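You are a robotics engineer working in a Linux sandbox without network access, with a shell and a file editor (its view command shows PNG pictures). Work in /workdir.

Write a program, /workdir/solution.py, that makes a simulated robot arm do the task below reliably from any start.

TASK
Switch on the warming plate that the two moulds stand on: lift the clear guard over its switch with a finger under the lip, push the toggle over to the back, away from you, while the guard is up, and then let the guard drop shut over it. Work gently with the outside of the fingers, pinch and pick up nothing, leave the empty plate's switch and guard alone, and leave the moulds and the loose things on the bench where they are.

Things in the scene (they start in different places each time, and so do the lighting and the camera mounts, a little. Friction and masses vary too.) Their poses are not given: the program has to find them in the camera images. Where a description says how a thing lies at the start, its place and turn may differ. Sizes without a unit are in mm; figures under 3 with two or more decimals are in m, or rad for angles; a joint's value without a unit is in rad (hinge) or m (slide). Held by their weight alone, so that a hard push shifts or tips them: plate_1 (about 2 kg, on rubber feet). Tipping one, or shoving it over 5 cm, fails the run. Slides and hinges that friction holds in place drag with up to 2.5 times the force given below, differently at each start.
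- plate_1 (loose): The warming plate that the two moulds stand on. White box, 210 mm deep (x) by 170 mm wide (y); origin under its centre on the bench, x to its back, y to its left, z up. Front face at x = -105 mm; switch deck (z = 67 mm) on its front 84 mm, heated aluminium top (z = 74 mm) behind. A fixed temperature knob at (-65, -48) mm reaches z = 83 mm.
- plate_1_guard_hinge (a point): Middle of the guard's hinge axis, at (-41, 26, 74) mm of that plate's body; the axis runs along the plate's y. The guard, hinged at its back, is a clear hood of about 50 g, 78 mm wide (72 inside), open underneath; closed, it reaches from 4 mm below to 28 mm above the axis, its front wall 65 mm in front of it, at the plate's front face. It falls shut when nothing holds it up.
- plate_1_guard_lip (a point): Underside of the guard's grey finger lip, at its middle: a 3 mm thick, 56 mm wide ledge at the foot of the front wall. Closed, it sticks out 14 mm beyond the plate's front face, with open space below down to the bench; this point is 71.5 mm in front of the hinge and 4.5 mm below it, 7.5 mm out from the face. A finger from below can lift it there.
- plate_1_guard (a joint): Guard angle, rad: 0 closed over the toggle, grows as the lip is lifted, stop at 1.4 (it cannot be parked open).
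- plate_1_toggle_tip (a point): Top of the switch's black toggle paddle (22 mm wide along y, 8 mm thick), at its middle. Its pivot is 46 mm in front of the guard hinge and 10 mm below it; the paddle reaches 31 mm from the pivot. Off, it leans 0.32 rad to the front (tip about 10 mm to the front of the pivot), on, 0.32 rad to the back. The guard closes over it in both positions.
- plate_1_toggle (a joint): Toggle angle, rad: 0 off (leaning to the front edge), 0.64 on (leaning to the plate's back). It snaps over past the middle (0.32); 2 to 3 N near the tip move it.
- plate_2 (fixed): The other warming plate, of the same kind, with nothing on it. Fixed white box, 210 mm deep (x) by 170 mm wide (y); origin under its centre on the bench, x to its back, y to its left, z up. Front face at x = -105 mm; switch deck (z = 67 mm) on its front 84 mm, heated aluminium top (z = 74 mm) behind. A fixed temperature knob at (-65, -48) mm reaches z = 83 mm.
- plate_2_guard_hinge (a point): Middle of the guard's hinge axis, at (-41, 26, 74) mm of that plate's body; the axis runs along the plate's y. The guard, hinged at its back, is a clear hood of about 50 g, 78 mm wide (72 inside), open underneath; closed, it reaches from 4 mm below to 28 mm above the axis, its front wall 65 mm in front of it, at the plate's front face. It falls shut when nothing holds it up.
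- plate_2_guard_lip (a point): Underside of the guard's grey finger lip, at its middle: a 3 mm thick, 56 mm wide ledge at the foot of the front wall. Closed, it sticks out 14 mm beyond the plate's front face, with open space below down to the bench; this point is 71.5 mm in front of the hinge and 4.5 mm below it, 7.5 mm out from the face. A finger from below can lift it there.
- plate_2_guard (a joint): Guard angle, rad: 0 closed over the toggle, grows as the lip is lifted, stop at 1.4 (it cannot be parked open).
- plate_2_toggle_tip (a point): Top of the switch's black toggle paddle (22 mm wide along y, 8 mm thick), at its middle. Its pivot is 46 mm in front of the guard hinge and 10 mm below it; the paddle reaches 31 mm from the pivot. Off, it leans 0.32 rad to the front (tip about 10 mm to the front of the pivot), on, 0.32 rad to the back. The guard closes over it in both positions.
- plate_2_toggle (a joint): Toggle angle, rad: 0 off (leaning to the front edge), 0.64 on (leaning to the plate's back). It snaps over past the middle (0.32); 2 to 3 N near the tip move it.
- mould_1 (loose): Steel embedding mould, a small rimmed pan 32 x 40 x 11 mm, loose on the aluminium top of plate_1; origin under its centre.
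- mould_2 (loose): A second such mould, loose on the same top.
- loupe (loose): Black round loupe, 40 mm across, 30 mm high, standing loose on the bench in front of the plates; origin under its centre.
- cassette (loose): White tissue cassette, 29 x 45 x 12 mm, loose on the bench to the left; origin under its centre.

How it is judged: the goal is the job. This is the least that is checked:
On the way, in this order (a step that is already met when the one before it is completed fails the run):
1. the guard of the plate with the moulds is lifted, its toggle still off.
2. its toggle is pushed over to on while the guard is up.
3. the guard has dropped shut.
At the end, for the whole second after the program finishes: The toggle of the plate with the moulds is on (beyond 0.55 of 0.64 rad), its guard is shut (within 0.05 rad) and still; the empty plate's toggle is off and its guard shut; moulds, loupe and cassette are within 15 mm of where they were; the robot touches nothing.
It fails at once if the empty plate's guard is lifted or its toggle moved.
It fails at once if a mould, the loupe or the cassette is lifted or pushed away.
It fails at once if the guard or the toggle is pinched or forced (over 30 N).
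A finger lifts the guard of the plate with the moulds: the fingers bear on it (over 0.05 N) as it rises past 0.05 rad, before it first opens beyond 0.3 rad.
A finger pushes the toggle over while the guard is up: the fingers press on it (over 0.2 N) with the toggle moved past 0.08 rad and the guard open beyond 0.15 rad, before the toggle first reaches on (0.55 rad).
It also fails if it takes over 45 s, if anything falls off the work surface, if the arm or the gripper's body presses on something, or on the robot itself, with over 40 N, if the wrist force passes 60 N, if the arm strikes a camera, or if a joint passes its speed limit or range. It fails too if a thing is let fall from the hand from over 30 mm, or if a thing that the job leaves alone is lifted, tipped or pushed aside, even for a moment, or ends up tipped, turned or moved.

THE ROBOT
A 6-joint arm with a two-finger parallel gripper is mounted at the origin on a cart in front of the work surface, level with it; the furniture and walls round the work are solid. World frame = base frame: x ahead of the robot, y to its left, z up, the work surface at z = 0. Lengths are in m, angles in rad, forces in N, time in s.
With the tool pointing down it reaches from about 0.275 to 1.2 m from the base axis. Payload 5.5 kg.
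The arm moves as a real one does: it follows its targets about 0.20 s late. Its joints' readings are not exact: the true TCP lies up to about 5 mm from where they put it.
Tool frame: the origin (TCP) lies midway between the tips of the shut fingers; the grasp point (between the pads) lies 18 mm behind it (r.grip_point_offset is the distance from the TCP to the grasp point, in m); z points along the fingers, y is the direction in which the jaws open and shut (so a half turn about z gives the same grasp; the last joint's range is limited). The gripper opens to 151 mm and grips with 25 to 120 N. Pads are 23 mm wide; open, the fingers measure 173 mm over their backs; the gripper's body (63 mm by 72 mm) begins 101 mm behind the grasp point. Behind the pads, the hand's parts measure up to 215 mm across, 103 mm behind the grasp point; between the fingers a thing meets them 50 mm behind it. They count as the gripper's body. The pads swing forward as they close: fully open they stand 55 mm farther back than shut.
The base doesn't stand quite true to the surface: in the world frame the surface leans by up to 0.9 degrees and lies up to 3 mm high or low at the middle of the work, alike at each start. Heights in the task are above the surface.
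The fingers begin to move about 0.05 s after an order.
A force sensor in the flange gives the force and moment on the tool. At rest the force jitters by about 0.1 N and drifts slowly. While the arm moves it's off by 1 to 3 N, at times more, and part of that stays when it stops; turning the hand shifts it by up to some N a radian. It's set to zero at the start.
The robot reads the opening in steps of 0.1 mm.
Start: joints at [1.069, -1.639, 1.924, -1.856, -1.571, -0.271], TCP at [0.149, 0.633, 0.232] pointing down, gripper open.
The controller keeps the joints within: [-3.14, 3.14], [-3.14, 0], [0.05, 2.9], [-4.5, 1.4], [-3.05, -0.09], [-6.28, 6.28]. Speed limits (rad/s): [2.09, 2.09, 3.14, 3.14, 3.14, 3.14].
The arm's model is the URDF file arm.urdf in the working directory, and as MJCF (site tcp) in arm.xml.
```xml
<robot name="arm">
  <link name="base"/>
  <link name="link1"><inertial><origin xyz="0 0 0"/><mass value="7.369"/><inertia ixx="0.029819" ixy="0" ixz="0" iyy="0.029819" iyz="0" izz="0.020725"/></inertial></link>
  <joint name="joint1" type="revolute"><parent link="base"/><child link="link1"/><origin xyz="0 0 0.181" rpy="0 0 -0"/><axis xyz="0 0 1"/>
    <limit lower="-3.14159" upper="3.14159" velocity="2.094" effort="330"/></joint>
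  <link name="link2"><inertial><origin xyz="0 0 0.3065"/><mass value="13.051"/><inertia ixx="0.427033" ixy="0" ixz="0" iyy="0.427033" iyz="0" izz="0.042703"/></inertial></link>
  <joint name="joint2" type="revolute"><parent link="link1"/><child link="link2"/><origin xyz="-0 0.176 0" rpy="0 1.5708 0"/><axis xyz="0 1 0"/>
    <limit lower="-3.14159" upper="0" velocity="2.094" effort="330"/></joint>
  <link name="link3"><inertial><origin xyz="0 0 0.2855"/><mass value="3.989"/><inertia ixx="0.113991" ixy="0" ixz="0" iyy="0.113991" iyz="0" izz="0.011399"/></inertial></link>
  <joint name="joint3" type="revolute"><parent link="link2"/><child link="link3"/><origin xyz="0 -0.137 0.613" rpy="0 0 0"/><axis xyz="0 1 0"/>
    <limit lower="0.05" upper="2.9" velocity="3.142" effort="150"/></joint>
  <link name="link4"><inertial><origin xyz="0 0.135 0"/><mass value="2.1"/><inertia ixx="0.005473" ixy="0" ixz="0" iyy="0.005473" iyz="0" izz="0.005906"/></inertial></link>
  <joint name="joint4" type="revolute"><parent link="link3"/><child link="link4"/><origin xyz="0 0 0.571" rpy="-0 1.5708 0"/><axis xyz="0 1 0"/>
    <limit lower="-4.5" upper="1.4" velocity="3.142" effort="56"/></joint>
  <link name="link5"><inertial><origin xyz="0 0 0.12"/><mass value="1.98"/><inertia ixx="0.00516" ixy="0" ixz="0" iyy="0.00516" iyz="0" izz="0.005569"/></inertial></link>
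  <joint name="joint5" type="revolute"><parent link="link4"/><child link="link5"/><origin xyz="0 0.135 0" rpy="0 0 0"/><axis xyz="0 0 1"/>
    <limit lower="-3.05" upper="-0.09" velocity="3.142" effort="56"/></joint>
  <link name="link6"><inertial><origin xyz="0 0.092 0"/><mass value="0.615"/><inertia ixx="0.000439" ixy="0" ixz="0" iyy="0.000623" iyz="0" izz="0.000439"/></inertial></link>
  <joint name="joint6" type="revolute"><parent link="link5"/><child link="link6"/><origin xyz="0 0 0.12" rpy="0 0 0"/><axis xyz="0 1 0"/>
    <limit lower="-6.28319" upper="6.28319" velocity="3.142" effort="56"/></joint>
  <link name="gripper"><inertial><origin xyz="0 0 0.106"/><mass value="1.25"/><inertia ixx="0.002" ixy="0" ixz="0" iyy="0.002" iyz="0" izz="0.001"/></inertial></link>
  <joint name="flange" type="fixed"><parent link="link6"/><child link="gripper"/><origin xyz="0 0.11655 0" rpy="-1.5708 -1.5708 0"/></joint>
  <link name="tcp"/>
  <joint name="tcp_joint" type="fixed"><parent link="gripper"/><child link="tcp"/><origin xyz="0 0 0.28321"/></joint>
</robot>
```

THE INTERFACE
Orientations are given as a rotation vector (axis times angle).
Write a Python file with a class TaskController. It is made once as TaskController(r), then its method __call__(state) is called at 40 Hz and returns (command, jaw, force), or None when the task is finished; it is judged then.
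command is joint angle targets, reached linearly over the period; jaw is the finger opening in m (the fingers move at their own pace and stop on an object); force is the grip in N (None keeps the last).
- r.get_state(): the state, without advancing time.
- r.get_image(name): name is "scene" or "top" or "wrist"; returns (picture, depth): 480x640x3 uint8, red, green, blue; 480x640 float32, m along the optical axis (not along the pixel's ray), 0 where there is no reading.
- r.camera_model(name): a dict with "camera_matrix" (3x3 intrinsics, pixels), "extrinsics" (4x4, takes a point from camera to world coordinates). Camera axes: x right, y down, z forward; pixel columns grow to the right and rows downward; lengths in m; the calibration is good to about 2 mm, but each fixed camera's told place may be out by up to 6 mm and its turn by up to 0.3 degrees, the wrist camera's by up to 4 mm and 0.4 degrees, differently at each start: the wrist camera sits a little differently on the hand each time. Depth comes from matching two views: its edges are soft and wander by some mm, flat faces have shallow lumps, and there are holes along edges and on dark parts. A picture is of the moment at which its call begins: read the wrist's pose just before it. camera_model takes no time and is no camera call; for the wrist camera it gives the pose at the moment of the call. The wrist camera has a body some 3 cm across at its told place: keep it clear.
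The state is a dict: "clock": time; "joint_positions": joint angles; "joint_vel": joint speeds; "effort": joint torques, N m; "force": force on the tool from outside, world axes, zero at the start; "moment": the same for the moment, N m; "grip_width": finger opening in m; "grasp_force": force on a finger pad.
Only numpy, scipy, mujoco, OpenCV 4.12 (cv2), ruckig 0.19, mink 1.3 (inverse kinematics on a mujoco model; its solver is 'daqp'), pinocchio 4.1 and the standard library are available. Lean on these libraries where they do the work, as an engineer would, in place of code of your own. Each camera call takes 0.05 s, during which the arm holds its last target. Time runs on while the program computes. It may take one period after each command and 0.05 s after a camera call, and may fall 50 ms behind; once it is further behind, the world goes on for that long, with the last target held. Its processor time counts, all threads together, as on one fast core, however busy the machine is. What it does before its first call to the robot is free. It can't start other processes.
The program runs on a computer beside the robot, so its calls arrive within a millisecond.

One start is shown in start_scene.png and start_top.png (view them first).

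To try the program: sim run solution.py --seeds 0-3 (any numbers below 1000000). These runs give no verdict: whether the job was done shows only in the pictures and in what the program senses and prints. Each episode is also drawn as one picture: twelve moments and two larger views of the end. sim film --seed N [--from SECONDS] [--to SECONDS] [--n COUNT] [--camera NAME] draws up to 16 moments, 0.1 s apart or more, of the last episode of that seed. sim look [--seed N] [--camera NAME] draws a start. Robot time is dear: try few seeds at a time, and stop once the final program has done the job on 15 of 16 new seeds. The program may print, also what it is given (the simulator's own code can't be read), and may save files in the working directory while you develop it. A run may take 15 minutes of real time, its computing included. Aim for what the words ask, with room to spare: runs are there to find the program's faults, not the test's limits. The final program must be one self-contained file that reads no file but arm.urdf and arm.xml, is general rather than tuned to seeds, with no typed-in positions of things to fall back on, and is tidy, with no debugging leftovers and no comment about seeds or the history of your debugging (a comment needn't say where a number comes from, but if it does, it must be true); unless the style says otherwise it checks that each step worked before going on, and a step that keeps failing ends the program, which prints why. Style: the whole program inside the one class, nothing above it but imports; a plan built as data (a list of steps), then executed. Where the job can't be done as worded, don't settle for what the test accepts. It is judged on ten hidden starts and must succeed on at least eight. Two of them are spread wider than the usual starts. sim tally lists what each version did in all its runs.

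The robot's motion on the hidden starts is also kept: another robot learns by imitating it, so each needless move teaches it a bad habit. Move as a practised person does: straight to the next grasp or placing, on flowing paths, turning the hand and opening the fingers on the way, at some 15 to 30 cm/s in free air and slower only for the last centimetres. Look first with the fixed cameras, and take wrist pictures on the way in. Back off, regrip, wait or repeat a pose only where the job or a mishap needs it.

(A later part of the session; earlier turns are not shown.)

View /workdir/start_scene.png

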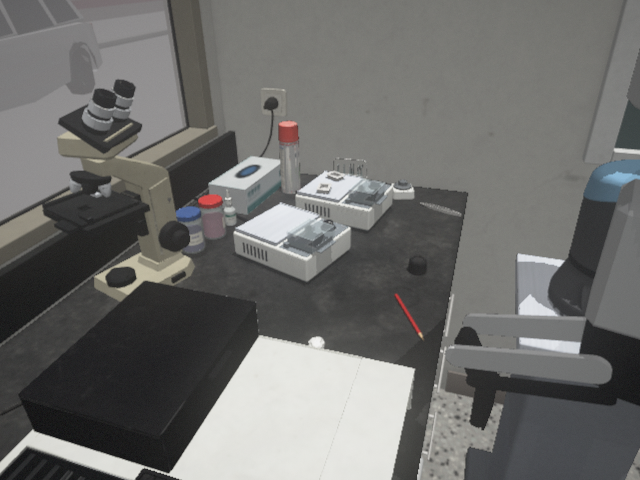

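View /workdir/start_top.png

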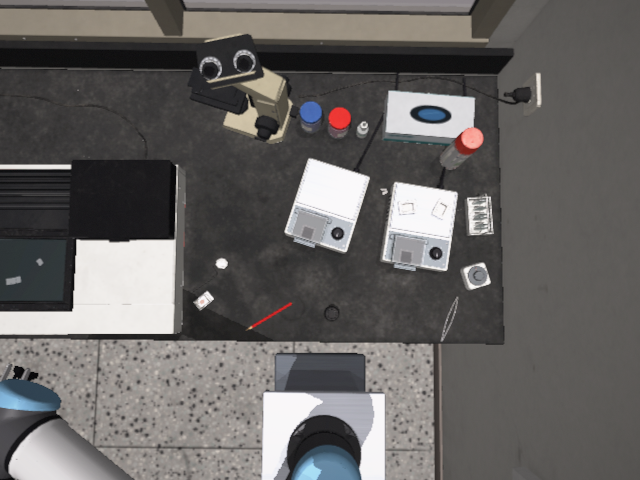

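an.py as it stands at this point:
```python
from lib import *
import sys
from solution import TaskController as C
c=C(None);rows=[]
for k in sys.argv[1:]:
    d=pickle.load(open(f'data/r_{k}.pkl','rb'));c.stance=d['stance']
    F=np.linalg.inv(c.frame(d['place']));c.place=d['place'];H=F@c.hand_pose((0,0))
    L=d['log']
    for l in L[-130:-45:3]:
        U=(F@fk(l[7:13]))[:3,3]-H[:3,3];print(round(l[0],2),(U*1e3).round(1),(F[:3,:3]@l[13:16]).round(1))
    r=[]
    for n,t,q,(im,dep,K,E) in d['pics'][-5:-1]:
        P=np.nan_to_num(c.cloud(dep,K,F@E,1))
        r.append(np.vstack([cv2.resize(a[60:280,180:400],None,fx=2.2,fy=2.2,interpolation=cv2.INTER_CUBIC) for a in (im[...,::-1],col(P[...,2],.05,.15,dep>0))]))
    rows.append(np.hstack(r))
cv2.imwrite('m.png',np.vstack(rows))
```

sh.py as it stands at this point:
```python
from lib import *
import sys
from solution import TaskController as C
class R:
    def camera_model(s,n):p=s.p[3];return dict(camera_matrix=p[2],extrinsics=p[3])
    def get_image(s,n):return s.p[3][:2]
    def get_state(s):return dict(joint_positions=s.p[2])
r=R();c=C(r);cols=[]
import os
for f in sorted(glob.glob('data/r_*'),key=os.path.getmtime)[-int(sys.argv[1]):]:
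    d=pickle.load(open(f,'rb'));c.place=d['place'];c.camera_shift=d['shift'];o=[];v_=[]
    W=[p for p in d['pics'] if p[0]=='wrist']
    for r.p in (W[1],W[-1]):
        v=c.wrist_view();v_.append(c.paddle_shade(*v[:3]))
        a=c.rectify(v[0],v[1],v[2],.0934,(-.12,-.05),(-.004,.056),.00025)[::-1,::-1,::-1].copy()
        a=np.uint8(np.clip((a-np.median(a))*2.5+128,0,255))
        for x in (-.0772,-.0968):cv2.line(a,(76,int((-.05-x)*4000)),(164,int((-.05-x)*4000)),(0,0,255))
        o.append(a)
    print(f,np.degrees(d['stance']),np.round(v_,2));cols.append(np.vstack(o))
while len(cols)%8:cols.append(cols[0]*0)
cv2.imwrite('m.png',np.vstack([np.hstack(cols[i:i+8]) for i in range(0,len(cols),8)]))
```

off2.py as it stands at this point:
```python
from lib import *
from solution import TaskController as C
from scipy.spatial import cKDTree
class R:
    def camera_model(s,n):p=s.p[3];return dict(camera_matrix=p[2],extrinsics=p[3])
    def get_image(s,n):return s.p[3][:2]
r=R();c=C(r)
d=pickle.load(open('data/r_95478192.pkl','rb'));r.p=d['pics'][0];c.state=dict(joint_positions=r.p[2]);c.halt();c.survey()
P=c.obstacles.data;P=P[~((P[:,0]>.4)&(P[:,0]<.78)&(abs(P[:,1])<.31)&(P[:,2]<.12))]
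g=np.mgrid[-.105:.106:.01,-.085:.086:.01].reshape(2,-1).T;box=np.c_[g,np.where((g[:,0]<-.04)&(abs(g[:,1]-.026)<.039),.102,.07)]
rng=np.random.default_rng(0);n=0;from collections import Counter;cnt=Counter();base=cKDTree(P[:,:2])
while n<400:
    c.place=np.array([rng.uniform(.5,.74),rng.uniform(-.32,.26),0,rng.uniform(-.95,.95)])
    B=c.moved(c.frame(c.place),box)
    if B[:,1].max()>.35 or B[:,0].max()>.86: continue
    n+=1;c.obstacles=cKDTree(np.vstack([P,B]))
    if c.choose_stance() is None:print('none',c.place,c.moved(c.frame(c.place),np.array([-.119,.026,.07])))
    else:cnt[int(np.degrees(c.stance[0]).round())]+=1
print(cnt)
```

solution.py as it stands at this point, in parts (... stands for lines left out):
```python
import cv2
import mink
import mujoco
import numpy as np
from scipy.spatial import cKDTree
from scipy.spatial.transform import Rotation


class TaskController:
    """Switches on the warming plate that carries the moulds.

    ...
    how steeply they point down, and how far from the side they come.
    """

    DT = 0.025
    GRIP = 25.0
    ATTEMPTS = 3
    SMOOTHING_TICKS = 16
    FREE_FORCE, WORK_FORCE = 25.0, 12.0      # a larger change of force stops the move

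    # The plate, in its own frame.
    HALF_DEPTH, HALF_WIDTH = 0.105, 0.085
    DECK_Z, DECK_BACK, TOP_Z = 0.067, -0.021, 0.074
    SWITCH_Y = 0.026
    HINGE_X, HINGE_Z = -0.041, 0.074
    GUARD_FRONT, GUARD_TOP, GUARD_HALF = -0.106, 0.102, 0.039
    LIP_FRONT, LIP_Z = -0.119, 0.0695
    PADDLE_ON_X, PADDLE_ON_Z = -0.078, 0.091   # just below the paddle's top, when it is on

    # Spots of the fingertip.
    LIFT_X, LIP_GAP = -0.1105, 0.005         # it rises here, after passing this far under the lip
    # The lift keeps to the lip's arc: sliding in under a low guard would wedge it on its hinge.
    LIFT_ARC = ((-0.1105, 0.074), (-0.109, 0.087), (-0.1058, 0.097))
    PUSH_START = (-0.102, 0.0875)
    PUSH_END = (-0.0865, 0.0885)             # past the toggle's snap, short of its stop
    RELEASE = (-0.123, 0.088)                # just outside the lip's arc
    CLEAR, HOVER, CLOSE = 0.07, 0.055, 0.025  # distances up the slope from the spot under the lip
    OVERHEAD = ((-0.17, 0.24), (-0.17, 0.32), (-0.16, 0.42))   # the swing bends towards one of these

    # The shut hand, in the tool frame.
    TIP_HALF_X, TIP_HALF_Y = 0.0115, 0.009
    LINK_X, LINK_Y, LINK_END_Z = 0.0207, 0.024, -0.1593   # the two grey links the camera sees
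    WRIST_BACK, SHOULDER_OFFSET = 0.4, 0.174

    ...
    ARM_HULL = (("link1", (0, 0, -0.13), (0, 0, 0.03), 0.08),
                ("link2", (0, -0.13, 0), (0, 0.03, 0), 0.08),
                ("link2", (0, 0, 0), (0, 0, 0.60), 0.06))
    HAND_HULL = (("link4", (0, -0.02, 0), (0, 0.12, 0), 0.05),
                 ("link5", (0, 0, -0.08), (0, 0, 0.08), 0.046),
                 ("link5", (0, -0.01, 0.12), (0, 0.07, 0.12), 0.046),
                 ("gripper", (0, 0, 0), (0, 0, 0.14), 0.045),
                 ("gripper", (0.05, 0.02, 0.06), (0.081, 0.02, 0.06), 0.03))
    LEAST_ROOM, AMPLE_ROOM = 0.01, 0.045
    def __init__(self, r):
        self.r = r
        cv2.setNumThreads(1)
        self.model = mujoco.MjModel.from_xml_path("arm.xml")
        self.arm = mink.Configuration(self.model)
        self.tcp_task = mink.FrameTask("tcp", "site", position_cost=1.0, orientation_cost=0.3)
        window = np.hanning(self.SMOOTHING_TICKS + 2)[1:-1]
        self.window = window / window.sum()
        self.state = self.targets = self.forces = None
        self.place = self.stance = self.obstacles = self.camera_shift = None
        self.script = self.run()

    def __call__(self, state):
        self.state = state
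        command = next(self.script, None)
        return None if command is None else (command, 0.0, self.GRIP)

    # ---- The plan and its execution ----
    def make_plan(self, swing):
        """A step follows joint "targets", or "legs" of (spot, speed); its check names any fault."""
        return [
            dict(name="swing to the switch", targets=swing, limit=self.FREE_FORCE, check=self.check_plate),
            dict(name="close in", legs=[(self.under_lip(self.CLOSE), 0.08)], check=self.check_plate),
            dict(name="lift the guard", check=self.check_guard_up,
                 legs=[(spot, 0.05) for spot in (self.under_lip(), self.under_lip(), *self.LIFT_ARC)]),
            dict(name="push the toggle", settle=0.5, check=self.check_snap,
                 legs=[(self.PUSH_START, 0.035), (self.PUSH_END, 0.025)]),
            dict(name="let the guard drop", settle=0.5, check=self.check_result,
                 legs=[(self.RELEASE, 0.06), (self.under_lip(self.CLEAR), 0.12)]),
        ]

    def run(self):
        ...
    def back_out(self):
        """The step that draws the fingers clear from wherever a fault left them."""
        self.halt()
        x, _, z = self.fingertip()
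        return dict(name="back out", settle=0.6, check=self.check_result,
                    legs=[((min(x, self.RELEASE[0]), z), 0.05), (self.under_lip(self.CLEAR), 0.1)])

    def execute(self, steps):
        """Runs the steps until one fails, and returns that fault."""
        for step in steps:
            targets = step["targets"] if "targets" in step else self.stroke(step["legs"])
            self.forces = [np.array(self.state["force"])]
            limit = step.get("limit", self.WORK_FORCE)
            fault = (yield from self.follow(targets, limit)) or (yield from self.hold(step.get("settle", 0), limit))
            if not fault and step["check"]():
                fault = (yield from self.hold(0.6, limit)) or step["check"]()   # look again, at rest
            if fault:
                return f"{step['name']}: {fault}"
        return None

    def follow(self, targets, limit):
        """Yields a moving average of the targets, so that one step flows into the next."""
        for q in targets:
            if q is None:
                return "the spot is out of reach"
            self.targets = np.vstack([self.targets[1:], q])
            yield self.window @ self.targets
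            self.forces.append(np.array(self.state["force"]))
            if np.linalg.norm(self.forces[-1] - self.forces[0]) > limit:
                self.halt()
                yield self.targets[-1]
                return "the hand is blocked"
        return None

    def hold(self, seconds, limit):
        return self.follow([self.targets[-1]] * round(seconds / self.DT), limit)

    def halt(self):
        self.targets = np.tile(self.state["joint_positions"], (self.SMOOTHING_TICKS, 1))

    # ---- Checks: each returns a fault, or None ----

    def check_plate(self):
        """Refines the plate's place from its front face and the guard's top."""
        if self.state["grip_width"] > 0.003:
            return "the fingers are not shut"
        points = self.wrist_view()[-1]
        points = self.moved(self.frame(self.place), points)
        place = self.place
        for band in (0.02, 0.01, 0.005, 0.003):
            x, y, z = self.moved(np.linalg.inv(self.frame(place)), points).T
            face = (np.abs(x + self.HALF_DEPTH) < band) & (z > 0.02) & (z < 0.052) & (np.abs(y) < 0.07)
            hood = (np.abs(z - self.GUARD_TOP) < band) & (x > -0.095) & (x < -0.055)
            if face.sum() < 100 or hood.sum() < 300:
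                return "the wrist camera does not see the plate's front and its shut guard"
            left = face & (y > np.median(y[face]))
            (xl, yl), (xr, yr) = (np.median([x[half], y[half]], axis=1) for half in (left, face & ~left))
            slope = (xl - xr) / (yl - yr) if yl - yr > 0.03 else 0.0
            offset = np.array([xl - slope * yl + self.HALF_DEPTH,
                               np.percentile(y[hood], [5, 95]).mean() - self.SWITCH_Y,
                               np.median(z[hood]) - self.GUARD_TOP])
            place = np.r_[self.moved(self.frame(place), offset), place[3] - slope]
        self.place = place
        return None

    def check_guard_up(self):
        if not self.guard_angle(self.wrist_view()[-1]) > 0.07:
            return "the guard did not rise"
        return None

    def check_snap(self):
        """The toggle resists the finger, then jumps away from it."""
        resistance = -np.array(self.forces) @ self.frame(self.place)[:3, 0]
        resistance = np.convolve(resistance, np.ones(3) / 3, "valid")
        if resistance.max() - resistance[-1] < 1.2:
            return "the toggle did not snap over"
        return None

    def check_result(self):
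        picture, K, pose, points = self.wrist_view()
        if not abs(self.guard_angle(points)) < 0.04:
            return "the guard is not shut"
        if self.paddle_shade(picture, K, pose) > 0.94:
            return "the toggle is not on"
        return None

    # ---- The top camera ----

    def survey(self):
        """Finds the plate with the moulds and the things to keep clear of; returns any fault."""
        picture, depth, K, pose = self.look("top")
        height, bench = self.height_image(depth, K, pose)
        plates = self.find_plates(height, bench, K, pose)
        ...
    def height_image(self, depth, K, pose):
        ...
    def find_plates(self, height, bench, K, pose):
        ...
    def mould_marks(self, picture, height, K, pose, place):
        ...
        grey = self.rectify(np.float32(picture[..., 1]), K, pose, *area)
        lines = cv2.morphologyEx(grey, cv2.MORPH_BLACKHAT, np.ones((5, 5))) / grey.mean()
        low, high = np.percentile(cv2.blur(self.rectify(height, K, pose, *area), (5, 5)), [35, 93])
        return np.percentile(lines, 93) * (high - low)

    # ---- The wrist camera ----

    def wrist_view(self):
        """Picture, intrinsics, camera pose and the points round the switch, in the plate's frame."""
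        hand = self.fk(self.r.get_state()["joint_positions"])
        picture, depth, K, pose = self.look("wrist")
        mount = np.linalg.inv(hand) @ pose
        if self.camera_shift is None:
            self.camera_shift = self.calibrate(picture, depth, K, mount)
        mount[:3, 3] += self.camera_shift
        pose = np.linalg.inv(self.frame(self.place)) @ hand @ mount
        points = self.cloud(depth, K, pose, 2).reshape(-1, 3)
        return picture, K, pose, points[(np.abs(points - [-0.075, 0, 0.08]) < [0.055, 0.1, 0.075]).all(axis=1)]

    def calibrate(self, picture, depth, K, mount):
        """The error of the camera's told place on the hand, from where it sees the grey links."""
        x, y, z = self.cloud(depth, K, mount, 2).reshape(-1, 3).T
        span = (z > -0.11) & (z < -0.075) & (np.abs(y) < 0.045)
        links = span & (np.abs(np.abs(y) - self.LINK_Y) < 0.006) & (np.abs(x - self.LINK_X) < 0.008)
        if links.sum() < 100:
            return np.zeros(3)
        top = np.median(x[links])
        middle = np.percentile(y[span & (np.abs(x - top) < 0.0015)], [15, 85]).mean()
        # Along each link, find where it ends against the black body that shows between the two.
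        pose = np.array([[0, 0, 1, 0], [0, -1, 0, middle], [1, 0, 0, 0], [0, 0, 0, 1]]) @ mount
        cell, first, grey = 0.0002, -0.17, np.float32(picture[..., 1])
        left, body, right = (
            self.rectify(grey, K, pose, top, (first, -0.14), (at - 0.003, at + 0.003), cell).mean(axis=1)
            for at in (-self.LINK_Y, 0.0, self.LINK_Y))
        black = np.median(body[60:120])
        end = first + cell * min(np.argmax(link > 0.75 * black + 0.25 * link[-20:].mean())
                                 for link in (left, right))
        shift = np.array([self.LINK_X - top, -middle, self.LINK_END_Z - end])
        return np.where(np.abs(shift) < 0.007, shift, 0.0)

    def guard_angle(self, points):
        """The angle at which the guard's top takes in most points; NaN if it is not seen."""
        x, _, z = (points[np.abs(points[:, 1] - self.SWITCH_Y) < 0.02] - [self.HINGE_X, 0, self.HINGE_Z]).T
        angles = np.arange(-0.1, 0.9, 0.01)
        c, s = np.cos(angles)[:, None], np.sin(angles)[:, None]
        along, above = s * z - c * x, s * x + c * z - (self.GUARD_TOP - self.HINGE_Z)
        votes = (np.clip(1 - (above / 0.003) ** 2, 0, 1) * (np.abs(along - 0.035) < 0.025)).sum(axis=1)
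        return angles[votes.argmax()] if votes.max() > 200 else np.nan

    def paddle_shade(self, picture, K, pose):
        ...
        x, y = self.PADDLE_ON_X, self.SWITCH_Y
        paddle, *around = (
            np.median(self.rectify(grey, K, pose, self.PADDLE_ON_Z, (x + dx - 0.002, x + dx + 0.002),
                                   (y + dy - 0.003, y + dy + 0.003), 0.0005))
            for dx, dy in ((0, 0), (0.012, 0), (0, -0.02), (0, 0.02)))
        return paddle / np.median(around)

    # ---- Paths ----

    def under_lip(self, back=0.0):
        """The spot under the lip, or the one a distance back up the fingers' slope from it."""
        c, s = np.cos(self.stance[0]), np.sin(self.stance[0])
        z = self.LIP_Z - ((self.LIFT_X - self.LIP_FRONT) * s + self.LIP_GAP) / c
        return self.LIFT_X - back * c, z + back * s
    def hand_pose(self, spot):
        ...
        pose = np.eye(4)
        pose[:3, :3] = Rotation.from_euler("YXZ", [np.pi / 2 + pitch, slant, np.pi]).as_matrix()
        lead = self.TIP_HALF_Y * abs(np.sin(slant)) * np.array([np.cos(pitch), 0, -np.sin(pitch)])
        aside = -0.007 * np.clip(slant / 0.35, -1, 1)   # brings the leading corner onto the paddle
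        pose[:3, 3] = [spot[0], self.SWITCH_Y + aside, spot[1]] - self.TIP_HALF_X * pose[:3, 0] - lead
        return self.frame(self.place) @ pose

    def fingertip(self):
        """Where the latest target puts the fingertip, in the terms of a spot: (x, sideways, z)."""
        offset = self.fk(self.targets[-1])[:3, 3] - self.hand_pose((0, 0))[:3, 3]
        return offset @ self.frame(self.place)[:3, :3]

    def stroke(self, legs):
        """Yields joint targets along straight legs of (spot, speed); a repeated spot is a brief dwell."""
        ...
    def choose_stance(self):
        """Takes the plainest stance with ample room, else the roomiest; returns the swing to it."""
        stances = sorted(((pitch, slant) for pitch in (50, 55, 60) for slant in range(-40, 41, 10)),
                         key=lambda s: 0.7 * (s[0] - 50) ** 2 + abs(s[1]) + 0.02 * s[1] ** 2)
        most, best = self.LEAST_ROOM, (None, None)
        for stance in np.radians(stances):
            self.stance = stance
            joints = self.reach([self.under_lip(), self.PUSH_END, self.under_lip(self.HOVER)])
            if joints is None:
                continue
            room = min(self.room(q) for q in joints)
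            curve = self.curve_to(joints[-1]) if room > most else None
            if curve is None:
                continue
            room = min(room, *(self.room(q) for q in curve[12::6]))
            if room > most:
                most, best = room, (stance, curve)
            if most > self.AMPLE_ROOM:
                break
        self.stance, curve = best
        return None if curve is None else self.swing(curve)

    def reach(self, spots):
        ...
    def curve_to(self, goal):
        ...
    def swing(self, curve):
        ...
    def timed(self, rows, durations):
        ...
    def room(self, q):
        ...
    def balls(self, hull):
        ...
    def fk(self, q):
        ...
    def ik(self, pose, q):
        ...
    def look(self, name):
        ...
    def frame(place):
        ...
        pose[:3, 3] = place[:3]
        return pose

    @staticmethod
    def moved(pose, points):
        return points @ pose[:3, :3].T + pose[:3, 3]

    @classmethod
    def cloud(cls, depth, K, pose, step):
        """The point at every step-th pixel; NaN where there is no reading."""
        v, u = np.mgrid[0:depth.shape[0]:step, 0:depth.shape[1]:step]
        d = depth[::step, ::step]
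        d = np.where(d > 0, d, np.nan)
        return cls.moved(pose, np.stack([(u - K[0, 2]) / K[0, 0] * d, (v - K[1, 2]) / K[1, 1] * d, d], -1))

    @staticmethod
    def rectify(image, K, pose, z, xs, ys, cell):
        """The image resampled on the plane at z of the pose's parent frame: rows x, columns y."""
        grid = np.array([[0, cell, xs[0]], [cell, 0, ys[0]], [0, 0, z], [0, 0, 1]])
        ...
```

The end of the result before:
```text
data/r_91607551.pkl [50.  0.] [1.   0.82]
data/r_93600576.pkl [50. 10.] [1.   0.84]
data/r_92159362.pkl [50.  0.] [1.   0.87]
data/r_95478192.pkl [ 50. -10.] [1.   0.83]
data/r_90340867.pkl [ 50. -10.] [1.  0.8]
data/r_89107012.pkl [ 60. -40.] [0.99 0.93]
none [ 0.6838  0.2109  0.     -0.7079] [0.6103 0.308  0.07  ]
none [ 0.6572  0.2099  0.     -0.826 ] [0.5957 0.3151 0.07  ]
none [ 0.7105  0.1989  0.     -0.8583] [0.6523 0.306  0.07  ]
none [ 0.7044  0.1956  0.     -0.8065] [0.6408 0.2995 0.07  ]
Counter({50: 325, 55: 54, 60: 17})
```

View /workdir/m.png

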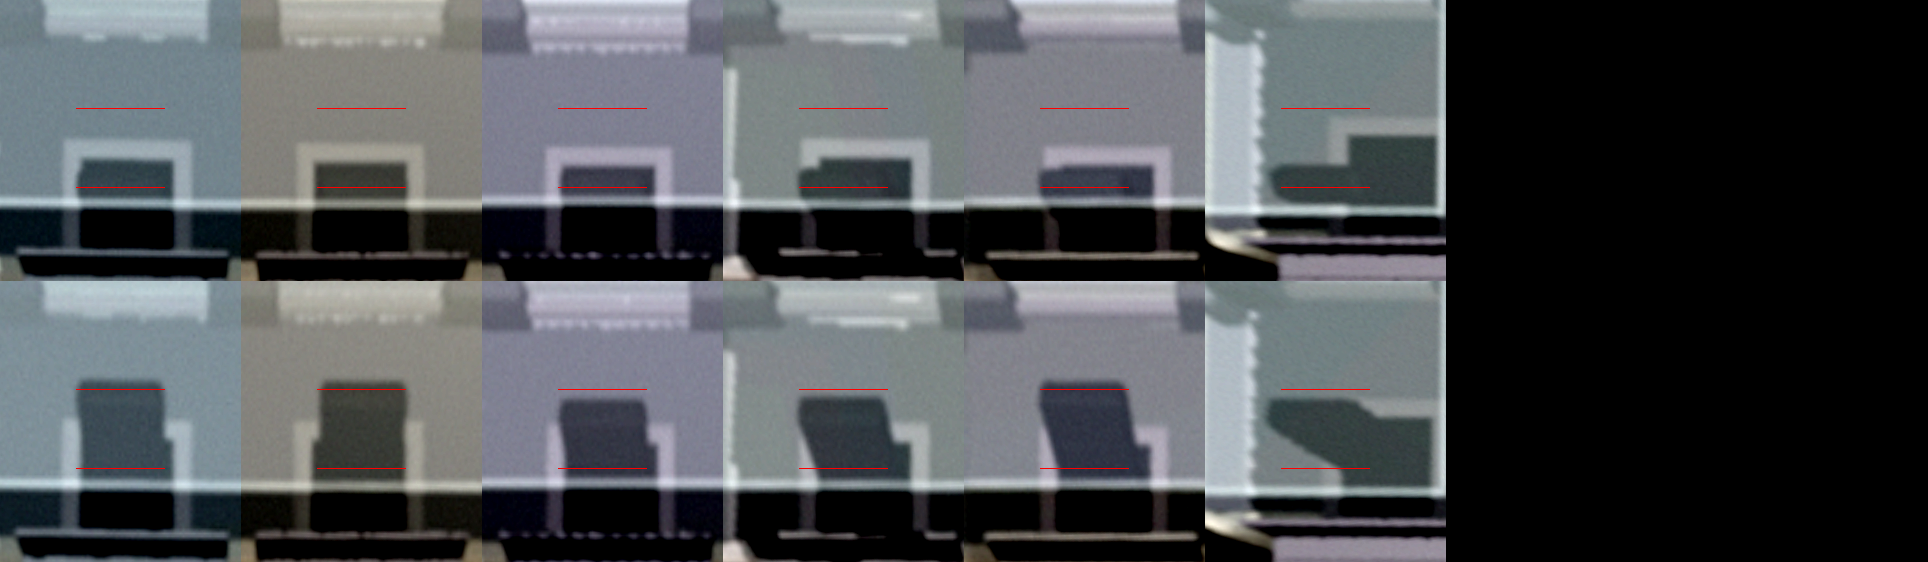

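```bash
cd /workdir; python - <<'E'
s=open('solution.py').read()
def rep(a,b):
    global s
    assert s.count(a)==1,a
    s=s.replace(a,b)
def between(a,b,new):
    global s
    i=s.index(a);j=s.index(b,i);s=s[:i]+new+s[j:]
rep("""    PADDLE_ON_X, PADDLE_ON_Z = -0.078, 0.091   # just below the paddle's top, when it is on
""","""    PADDLE_LENGTH, TOGGLE_ON = 0.031, 0.64
    PADDLE_EDGE_X, PADDLE_EDGE_Z = -0.075, 0.093   # the back edge of the paddle's top, when it is on
""")
rep("""    PUSH_END = (-0.0865, 0.0885)             # past the toggle's snap, short of its stop
""","""    PUSH_OVER = (-0.087, 0.0885)             # past the toggle's middle
    PUSH_END = (-0.079, 0.0885)              # a little beyond its stop, which ends the push
""")
rep("""      # a larger change of force stops the move
""","""      # a larger change of force stops the move
    STOP_FORCE = 3.0                         # the rise in force that marks the toggle's stop
""")
rep('''        """A step follows joint "targets", or "legs" of (spot, speed); its check names any fault."""''',
'''        """A step follows joint "targets" or "legs" of (spot, speed), waits for "settle" seconds,
        and ends early once "until" holds. Its "check" names any fault."""''')
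rep("""settle=0.5, check=self.check_snap,
                 legs=[(self.PUSH_START, 0.035), (self.PUSH_END, 0.025)]),""","""settle=0.5, until=self.at_stop, check=self.check_pushed,
                 legs=[(self.PUSH_START, 0.035), (self.PUSH_OVER, 0.028), (self.PUSH_END, 0.01)]),""")
rep("x, _, z = self.fingertip()","x, _, z = self.fingertip(self.targets[-1])")
between("    def execute(","    def halt(",'''    def execute(self, steps):
        """Runs the steps until one fails, and returns that fault."""
        for step in steps:
            self.readings = [self.state]
            targets = step["targets"] if "targets" in step else self.stroke(step["legs"])
            fault = yield from self.follow(step, chain(targets, self.hold(step.get("settle", 0))))
            if not fault and step["check"]():
                fault = (yield from self.follow(step, self.hold(0.6))) or step["check"]()   # again, at rest
            if fault:
                return f"{step['name']}: {fault}"
        return None

    def follow(self, step, targets):
        """Yields a moving average of the targets, so that one step flows into the next."""
        for q in targets:
            if q is None:
                return "the spot is out of reach"
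            self.targets = np.vstack([self.targets[1:], q])
            yield self.window @ self.targets
            self.readings.append(self.state)
            change = np.subtract(self.state["force"], self.readings[0]["force"])
            if np.linalg.norm(change) > step.get("limit", self.WORK_FORCE):
                self.halt()
                yield self.targets[-1]
                return "the hand is blocked"
            if "until" in step and step["until"]():
                self.halt()
                break
        return None

    def hold(self, seconds):
        for _ in range(round(seconds / self.DT)):
            yield self.targets[-1]

''')
rep("import cv2\n","from itertools import chain\n\nimport cv2\n")
rep("self.targets = self.forces = None","self.targets = self.readings = None")
between("    def check_plate(","    # ---- The top camera",'''    def check_plate(self):
        if self.state["grip_width"] > 0.003:
            return "the fingers are not shut"
        return self.fit_plate(self.wrist_view()[-1])

    def check_guard_up(self):
        return None if self.guard_angle(self.wrist_view()[-1]) > 0.1 else "the guard did not rise"

    def check_pushed(self):
        return None if self.at_stop() else "the toggle's stop was not felt"

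    def check_result(self):
        picture, K, pose, points = self.wrist_view()
        if not abs(self.guard_angle(points)) < 0.04:
            return "the guard is not shut"
        fault = self.fit_plate(points)
        if not fault and self.toggle_angle(picture, K, pose) < self.TOGGLE_ON - 0.06:
            return "the toggle is not on"
        return fault

    def at_stop(self):
        """Past its middle the toggle hardly resists; at its stop the force rises again."""
        if self.fingertip(self.state["joint_positions"])[0] < self.PUSH_OVER[0] or len(self.readings) < 2:
            return False
        resistance = -np.array([s["force"] for s in self.readings[-20:]]) @ self.frame(self.place)[:3, 0]
        return resistance[-2:].mean() - np.percentile(resistance, 25) > self.STOP_FORCE

''')
between("    def wrist_view(","    def calibrate(",'''    def wrist_view(self):
        """Picture, intrinsics, camera pose and the world points round the switch."""
        hand = self.fk(self.r.get_state()["joint_positions"])
        picture, depth, K, pose = self.look("wrist")
        mount = np.linalg.inv(hand) @ pose
        if self.camera_shift is None:
            self.camera_shift = self.calibrate(picture, depth, K, mount)
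        mount[:3, 3] += self.camera_shift
        points = self.cloud(depth, K, hand @ mount, 2).reshape(-1, 3)
        near = np.abs(self.on_plate(self.place, points) - [-0.075, 0, 0.08]) < [0.055, 0.1, 0.075]
        return picture, K, hand @ mount, points[near.all(axis=1)]

''')
between("    def guard_angle(","    # ---- Paths",'''    def fit_plate(self, points):
        """Refines the plate's place from its front face and the guard's top; returns any fault."""
        place = self.place
        for band in (0.02, 0.01, 0.005, 0.003):
            x, y, z = self.on_plate(place, points).T
            face = (np.abs(x + self.HALF_DEPTH) < band) & (z > 0.02) & (z < 0.052) & (np.abs(y) < 0.07)
            hood = (np.abs(z - self.GUARD_TOP) < band) & (x > -0.095) & (x < -0.055)
            if face.sum() < 100 or hood.sum() < 300:
                return "the wrist camera does not see the plate's front and its shut guard"
            left = face & (y > np.median(y[face]))
            (xl, yl), (xr, yr) = (np.median([x[half], y[half]], axis=1) for half in (left, face & ~left))
            slope = (xl - xr) / (yl - yr) if yl - yr > 0.03 else 0.0
            offset = np.array([xl - slope * yl + self.HALF_DEPTH,
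                               np.percentile(y[hood], [5, 95]).mean() - self.SWITCH_Y,
                               np.median(z[hood]) - self.GUARD_TOP])
            place = np.r_[self.moved(self.frame(place), offset), place[3] - slope]
        self.place = place
        return None

    def guard_angle(self, points):
        """The angle at which the guard's top takes in most points; NaN if it is not seen."""
        points = self.on_plate(self.place, points) - [self.HINGE_X, self.SWITCH_Y, self.HINGE_Z]
        x, _, z = points[np.abs(points[:, 1]) < 0.02].T
        angles = np.arange(-0.1, 0.9, 0.01)
        c, s = np.cos(angles)[:, None], np.sin(angles)[:, None]
        along, above = s * z - c * x, s * x + c * z - (self.GUARD_TOP - self.HINGE_Z)
        votes = (np.clip(1 - (above / 0.003) ** 2, 0, 1) * (np.abs(along - 0.035) < 0.025)).sum(axis=1)
        return angles[votes.argmax()] if votes.max() > 200 else np.nan

    def toggle_angle(self, picture, K, pose):
        """From where the black paddle ends, seen through the shut guard; exact only near on."""
        cell, first = 0.0002, self.PADDLE_EDGE_X - 0.018
        strip = self.rectify(np.float32(picture[..., 1]), K, np.linalg.inv(self.frame(self.place)) @ pose,
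                             self.PADDLE_EDGE_Z, (first, self.PADDLE_EDGE_X + 0.005),
                             (self.SWITCH_Y - 0.004, self.SWITCH_Y + 0.004), cell)
        edge = first + cell * np.argmax(gaussian_filter1d(strip.mean(axis=1), 4, order=1))
        return self.TOGGLE_ON + (edge - self.PADDLE_EDGE_X) / self.PADDLE_LENGTH

''')
rep("from scipy.spatial import","from scipy.ndimage import gaussian_filter1d\nfrom scipy.spatial import")
rep('''    def fingertip(self):
        """Where the latest target puts''','''    def fingertip(self, q):
        """Where joint angles put''')
rep("offset = self.fk(self.targets[-1])[:3, 3]","offset = self.fk(q)[:3, 3]")
rep('''    @classmethod
    def cloud(''','''    @classmethod
    def on_plate(cls, place, points):
        return cls.moved(np.linalg.inv(cls.frame(place)), points)

    @classmethod
    def cloud(''')
open('solution.py','w').write(s)
w=open('wrap.txt').read()
w=w.replace("def paddle_shade(s,*p): a=super().paddle_shade(*p); s.notes.append('shade","def toggle_angle(s,*p): a=super().toggle_angle(*p); s.notes.append('toggle")
w=w.replace("def check_plate(s):","def fit_plate(s,p):").replace("super().check_plate()","super().fit_plate(p)")
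i=w.index("    def check_snap");j=w.index("    def __call__")
w=w[:i]+"    def check_pushed(s):\n        s.notes.append('stop x %.1f'%(1e3*s.fingertip(s.state['joint_positions'])[0]));return super().check_pushed()\n"+w[j:]
w=w.replace("if o is None:","if o is None and s.stance is not None:")
open('wrap.txt','w').write(w)
t=open('sh.py').read().replace("c.paddle_shade","c.toggle_angle").replace("v=c.wrist_view();","v=c.wrist_view();c.fit_plate(v[-1]);").replace("v[1],v[2],.0934","v[1],np.linalg.inv(c.frame(c.place))@v[2],.0934")
open('sh.py','w').write(t)
E
python sh.py 8; cat solution.py wrap.txt > dev.py; sim run dev.py --seeds 3-4; python an.py 89107012 92159362
```

```text
data/r_91607551.pkl [50.  0.] [0.18 0.66]
data/r_93600576.pkl [50. 10.] [0.15 0.65]
data/r_92159362.pkl [50.  0.] [0.12 0.5 ]
data/r_95478192.pkl [ 50. -10.] [0.18 0.53]
data/r_90340867.pkl [ 50. -10.] [0.12 0.65]
data/r_89107012.pkl [ 60. -40.] [0.12 0.49]
seed 3: ran (10.0 s, 0.07 s of it while the program computed)
  peaks (forces smoothed over 0.04 s; joint_speed as a share of its limit): {'wrist_N': 10.13, 'joint_speed': 0.17}
  printed:
    The plate is on and its guard is shut.
    log 89107012 [ 0.677  0.046  0.003 -0.267] [50. 10.] [-1.3  0.   0.7]
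    marks 500; marks 24; fit [ 3.2  5.8 -1.7] 0.6 ; fit [0.8 0.4 0.1] -0.4 ; guard 0.23; stop x -81.4; guard -0.00; fit [-0.2 -0.5  0. ] 0.5 ; toggle 0.65
seed 4: ran (10.94 s, 0.12 s of it while the program computed)
  peaks (forces smoothed over 0.04 s; joint_speed as a share of its limit): {'wrist_N': 9.29, 'joint_speed': 0.53}
  printed:
    The plate is on and its guard is shut.
    log 92159362 [ 0.54  -0.146  0.004  0.424] [50.  0.] [-1.8  0.1 -3.3]
    marks 6; marks 257; fit [11.  -4.9  9.8] 0.1 ; fit [-0.4 -0.3 -0.3] 0.1 ; guard 0.23; stop x -81.0; guard 0.01; fit [ 0.1 -0.1  0.1] 0.1 ; toggle 0.65
seed 3 drawn, picture: /workdir/pics/film_19_3.png
seed 4 drawn, picture: /workdir/pics/film_19_4.png
2 run
5.38 [-108.8    0.7   84.5] [ 0.4 -2.  -0.1]
5.45 [-108.4    0.6   87.2] [ 0.5 -1.9  0.2]
5.52 [-107.6    0.7   89.9] [ 0.2 -1.7 -0.5]
5.6 [-106.7    0.7   92.1] [-0.6 -1.9  0.3]
5.68 [-105.8    0.7   93.1] [-0.4 -2.   1. ]
5.75 [-104.8    0.6   92.7] [-0.4 -1.7  1. ]
5.82 [-103.8    0.6   91.5] [-0.  -1.7  0.3]
5.9 [-102.6    0.6   90.1] [-1.4 -1.7  0.1]
5.98 [-101.2    0.5   88.9] [-0.6 -1.5  0.2]
6.05 [-99.6   0.5  88.3] [-1.2 -1.9  0.8]
6.12 [-97.7   0.5  88. ] [-3.  -1.9  1.4]
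6.2 [-95.8   0.5  87.9] [-4.  -2.3  2.2]
6.28 [-93.8   0.5  88. ] [-3.5 -1.7  1.8]
6.35 [-91.7   0.4  88.1] [-3.1 -1.3  1.4]
6.42 [-89.8   0.4  88.3] [-1.9 -2.2  1.7]
6.5 [-88.2   0.4  88.4] [-1.6 -1.9  1.6]
6.58 [-86.9   0.4  88.4] [-1.2 -1.7  1.3]
6.65 [-85.9   0.4  88.4] [-0.8 -1.3  0.8]
6.72 [-85.    0.4  88.4] [-0.4 -1.5  0.4]
6.8 [-84.2   0.4  88.4] [-0.6 -2.1  0.2]
6.88 [-83.5   0.4  88.4] [-0.9 -2.   0.2]
6.95 [-82.7   0.4  88.4] [-0.9 -1.9  0. ]
7.02 [-82.    0.4  88.5] [-0.6 -2.4  0.3]
7.1 [-81.3   0.3  88.3] [-5.  -1.7  1.6]
7.18 [-80.9   0.4  88.2] [-10.4  -0.8   4.7]
7.25 [-81.1   0.4  88.1] [-7.1 -1.2  4. ]
7.32 [-81.5   0.4  88.2] [-2.7 -2.   1.7]
7.4 [-82.3   0.4  88.3] [ 0.2 -2.1 -0. ]
7.48 [-84.2   0.4  88.3] [ 0.9 -1.8  0.1]
6.32 [-108.6    0.1   87. ] [-0.2  2.4 -2.2]
6.39 [-107.8    0.1   89.7] [ 0.4  2.3 -2.2]
6.47 [-107.     0.1   91.9] [-0.7  2.9 -2.4]
6.54 [-106.    -0.    92.9] [ 0.   2.7 -1.5]
6.62 [-105.1   -0.    92.6] [-0.3  2.7 -1.5]
6.69 [-104.     0.    91.4] [ 0.2  2.3 -2.1]
6.77 [-102.8    0.1   89.9] [-0.1  2.7 -2.1]
6.84 [-101.4    0.1   88.9] [ 0.2  2.7 -1.9]
6.92 [-99.7   0.1  88.2] [-0.1  2.7 -1.6]
6.99 [-97.8   0.1  88. ] [ 0.4  2.3 -1.8]
7.07 [-95.9  -0.   87.9] [-4.2  2.9  0.2]
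7.14 [-93.9  -0.1  88. ] [-2.9  2.6 -0.2]
7.22 [-91.9  -0.1  88.1] [-2.6  2.4  0. ]
7.29 [-90.   -0.1  88.3] [-1.2  2.3  0.1]
7.37 [-88.4  -0.1  88.4] [-0.8  2.5 -0.7]
7.44 [-87.1  -0.   88.4] [-1.   2.6 -1.4]
7.52 [-86.1  -0.   88.4] [-1.1  2.7 -1.8]
7.59 [-85.2   0.1  88.4] [-0.6  2.7 -1.9]
7.67 [-84.4   0.1  88.3] [ 0.1  2.9 -2.3]
7.74 [-83.6   0.1  88.3] [ 0.1  2.6 -2.2]
7.82 [-82.9   0.1  88.3] [ 0.6  2.4 -2.2]
7.89 [-82.1   0.1  88.3] [ 0.8  2.8 -2.3]
7.97 [-81.4   0.1  88.3] [-1.4  3.2 -2.1]
8.04 [-80.9  -0.   88.3] [-7.9  4.1 -0.7]
8.12 [-80.7  -0.1  88.3] [-8.1  4.6 -0.2]
8.19 [-80.9  -0.   88.3] [-4.6  3.9 -1.1]
8.27 [-81.4   0.   88.3] [-0.   3.5 -1.8]
8.34 [-82.5   0.1  88.3] [ 0.9  3.2 -2. ]
8.42 [-84.8   0.   88.2] [ 0.4  3.1 -2.2]
```

```bash
cd /workdir; sed -i 's/PUSH_OVER = (-0.087, 0.0885)   /PUSH_OVER = (-0.0855, 0.0885)  /; s/(self.PUSH_END, 0.01)/(self.PUSH_END, 0.0065)/' solution.py
cat solution.py wrap.txt > dev.py
cat dev.py - > devF.py <<'E'

_B2=TaskController
class TaskController(_B2):
    nfit=0;npush=0
    def fit_plate(s,p):
        o=super().fit_plate(p);s.nfit+=1
        if s.nfit==2: s.place=s.place-np.r_[.014*s.frame(s.place)[:3,0],0]
        return o
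    def at_stop(s):
        if s.nfit==4: return s.fingertip(s.state['joint_positions'])[0]>-.089
        return super().at_stop()
E
sed 's/for pitch in (50, 55, 60) for slant in range(-40, 41, 10)/for pitch in (55,) for slant in (40,)/' dev.py > devB.py
sim run devF.py --seeds 2; sim run devB.py --seeds 3
cat > off3.py <<'E'
exec(open('off2.py').read().split('while n<400')[0])
for pl in [[ 0.6838,0.2109,0.,-0.7079],[0.6572,0.2099,0,-0.826],[0.7044,0.1956,0,-0.8065]]:
    c.place=np.array(pl);B=c.moved(c.frame(c.place),box);c.obstacles=cKDTree(np.vstack([P,B]));print(pl)
    for st in [(50,-30),(50,-40),(55,-20),(60,-20),(60,0)]:
        c.stance=np.radians(st);j=c.reach([c.under_lip(),c.PUSH_END,c.under_lip(c.HOVER)])
        if j is None:print(st,'no');continue
        o=[];u=np.linspace(0,1,61)[:,None]
        for spot in c.OVERHEAD:
            b=c.ik(c.hand_pose(spot),j[-1]);cv=(1-u)**2*c.targets[-1]+2*u*(1-u)*b+u**2*j[-1];t=np.array([c.fk(q)[:3,3] for q in cv]);f=np.linalg.norm(t-t[-1],axis=1)
            m=c.obstacles.query(t)[0]-np.interp(f,[.03,.05,.15],[0,.025,.045]);o+=[m.min(),f[m.argmin()],min(c.room(q) for q in cv[12::6])]
        print(st,round(min(c.room(q) for q in j),3),np.round(o,3))
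E
python off3.py
```

```text
seed 2: ran (15.73 s, 0.13 s of it while the program computed)
  peaks (forces smoothed over 0.04 s; joint_speed as a share of its limit): {'wrist_N': 6.68, 'joint_speed': 0.52}
  printed:
    Backing out: lift the guard: the guard did not rise
    The plate is on and its guard is shut.
    log 95478192 [ 0.565 -0.193  0.003  0.033] [ 50. -10.] [ 2.1 -0.2 -1.3]
    marks 534; marks 47; fit [ 1.2 -0.3 -5.2] -2.6 ; fit [-0.8 -0.5  0.1] 0.8 ; guard -0.00; guard 0.01; guard -0.01; fit [14.2 -0.  -0.2] -0.5 ; toggle 0.12; guard -0.00; fit [0.3 0.3 0.1] -0.1 ; toggle 0.11; fit [-0.3 -0.3  0.1] 0.2 ; guard 0.24; stop x -82.0; guard -0.00; fit [-0.1  0.6 -0.1] 0.0 ; toggle 0.65
seed 2 drawn, picture: /workdir/pics/film_20_2.png
1 run
seed 3: ran (10.0 s)
  peaks (forces smoothed over 0.04 s; joint_speed as a share of its limit): {'wrist_N': 6.45, 'joint_speed': 0.18}
  printed:
    The plate is on and its guard is shut.
    log 89107012 [ 0.677  0.047  0.003 -0.277] [55. 40.] [-1.2 -0.2  0.7]
    marks 500; marks 24; fit [ 3.5  7.4 -1.8] 0.3 ; fit [0.4 0.3 0.2] -0.1 ; guard 0.25; stop x -81.4; guard -0.00; fit [-0.   0.1  0. ] -0.2 ; toggle 0.66
seed 3 drawn, picture: /workdir/pics/film_21_3.png
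1 run
[0.6838, 0.2109, 0.0, -0.7079]
(50, -30) 0.033 [-0.035  0.143  0.038 -0.028  0.109  0.038 -0.024  0.1    0.038]
(50, -40) 0.049 [-0.032  0.172  0.049 -0.032  0.104  0.049 -0.025  0.097  0.047]
(55, -20) 0.012 [-0.035  0.126  0.021 -0.031  0.094  0.021 -0.018  0.096  0.021]
(60, -20) 0.015 [-0.037  0.13   0.023 -0.03   0.096  0.023 -0.016  0.104  0.023]
(60, 0) -0.021 [-0.032  0.092  0.001 -0.027  0.112  0.001 -0.01   0.107  0.001]
[0.6572, 0.2099, 0, -0.826]
(50, -30) 0.018 [-0.027  0.12   0.035 -0.03   0.098  0.035 -0.03   0.094  0.035]
(50, -40) 0.031 [-0.029  0.155  0.034 -0.031  0.101  0.034 -0.028  0.091  0.034]
(55, -20) 0.004 [-0.027  0.111  0.02  -0.031  0.101  0.02  -0.025  0.096  0.02 ]
(60, -20) 0.006 [-0.03   0.108  0.02  -0.03   0.103  0.02  -0.023  0.097  0.02 ]
(60, 0) -0.03 [-0.028  0.097  0.001 -0.029  0.099  0.001 -0.017  0.1    0.001]
[0.7044, 0.1956, 0, -0.8065]
(50, -30) 0.012 [-0.04   0.167  0.012 -0.033  0.105  0.012 -0.018  0.102  0.012]
(50, -40) 0.031 [-0.04   0.201  0.029 -0.032  0.108  0.03  -0.017  0.099  0.031]
(55, -20) 0.003 [-0.044  0.155  0.003 -0.027  0.102  0.003 -0.012  0.104  0.003]
(60, -20) 0.011 [-0.042  0.159  0.011 -0.026  0.104  0.011 -0.009  0.105  0.011]
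(60, 0) -0.021 [-0.041  0.145 -0.006 -0.023  0.12  -0.006 -0.004  0.108 -0.006]
```

```bash
cd /workdir; sed -i 's/(-0.17, 0.32), (-0.16, 0.42))/(-0.17, 0.32), (-0.07, 0.42))/' solution.py; python off2.py; cat solution.py wrap.txt > dev.py; sim run dev.py --seeds 100-103
```

```text
none [ 0.6572  0.2099  0.     -0.826 ] [0.5957 0.3151 0.07  ]
none [ 0.7105  0.1989  0.     -0.8583] [0.6523 0.306  0.07  ]
Counter({50: 326, 55: 55, 60: 17})
seed 100: ran (9.96 s, 0.11 s of it while the program computed)
  peaks (forces smoothed over 0.04 s; joint_speed as a share of its limit): {'wrist_N': 7.46, 'joint_speed': 0.15}
  printed:
    The plate is on and its guard is shut.
    log 94431230 [ 0.602  0.042  0.003 -0.351] [50. 20.] [ 1.4  0.5 -0.3]
    marks 472; marks 9; fit [ 5.1 12.3 -2.2] -0.1 ; fit [-0.  -0.2  0.1] 0.1 ; guard 0.24; stop x -81.6; guard -0.00; fit [0. 0. 0.] -0.2 ; toggle 0.63
seed 101: ran (11.08 s, 0.11 s of it while the program computed)
  peaks (forces smoothed over 0.04 s; joint_speed as a share of its limit): {'wrist_N': 8.96, 'joint_speed': 0.34}
  printed:
    The plate is on and its guard is shut.
    log 88461101 [ 0.69  -0.184  0.003  0.012] [ 50. -10.] [ 0.6 -0.   0.3]
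    marks 9; marks 718; fit [ 5.7 -5.2  3.9] 0.7 ; fit [ 0.2 -0.4 -0. ] -0.0 ; guard 0.23; stop x -81.2; guard -0.00; fit [-0.   0.4  0.1] 0.1 ; toggle 0.64
seed 102: ran (9.82 s, 0.07 s of it while the program computed)
  peaks (forces smoothed over 0.04 s; joint_speed as a share of its limit): {'wrist_N': 8.46, 'joint_speed': 0.16}
  printed:
    The plate is on and its guard is shut.
    log 98462840 [ 0.562  0.038  0.003 -0.444] [50. 10.] [-2.5  0.9 -3.9]
    marks 26; marks 843; fit [ 1.4  1.8 -2.9] -2.0 ; fit [ 0.2 -0.3  0.1] 0.6 ; guard 0.23; stop x -81.4; guard -0.00; fit [-0.6 -0.2 -0.1] -0.0 ; toggle 0.66
seed 103: ran (10.97 s, 0.1 s of it while the program computed)
  peaks (forces smoothed over 0.04 s; joint_speed as a share of its limit): {'wrist_N': 8.48, 'joint_speed': 0.38}
  printed:
    The plate is on and its guard is shut.
    log 91226374 [ 0.652 -0.201  0.003  0.045] [ 50. -10.] [ 0.7 -1.4 -1.1]
    marks 412; marks 12; fit [  7.2 -10.6   6.9] -1.6 ; fit [-0.1 -0.6  0.2] 0.2 ; guard 0.24; stop x -81.7; guard -0.00; fit [-0.   0.1  0. ] -0.0 ; toggle 0.65
seed 100 drawn, picture: /workdir/pics/film_25_100.png
seed 101 drawn, picture: /workdir/pics/film_25_101.png
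seed 102 drawn, picture: /workdir/pics/film_25_102.png
seed 103 drawn, picture: /workdir/pics/film_25_103.png
4 run
```

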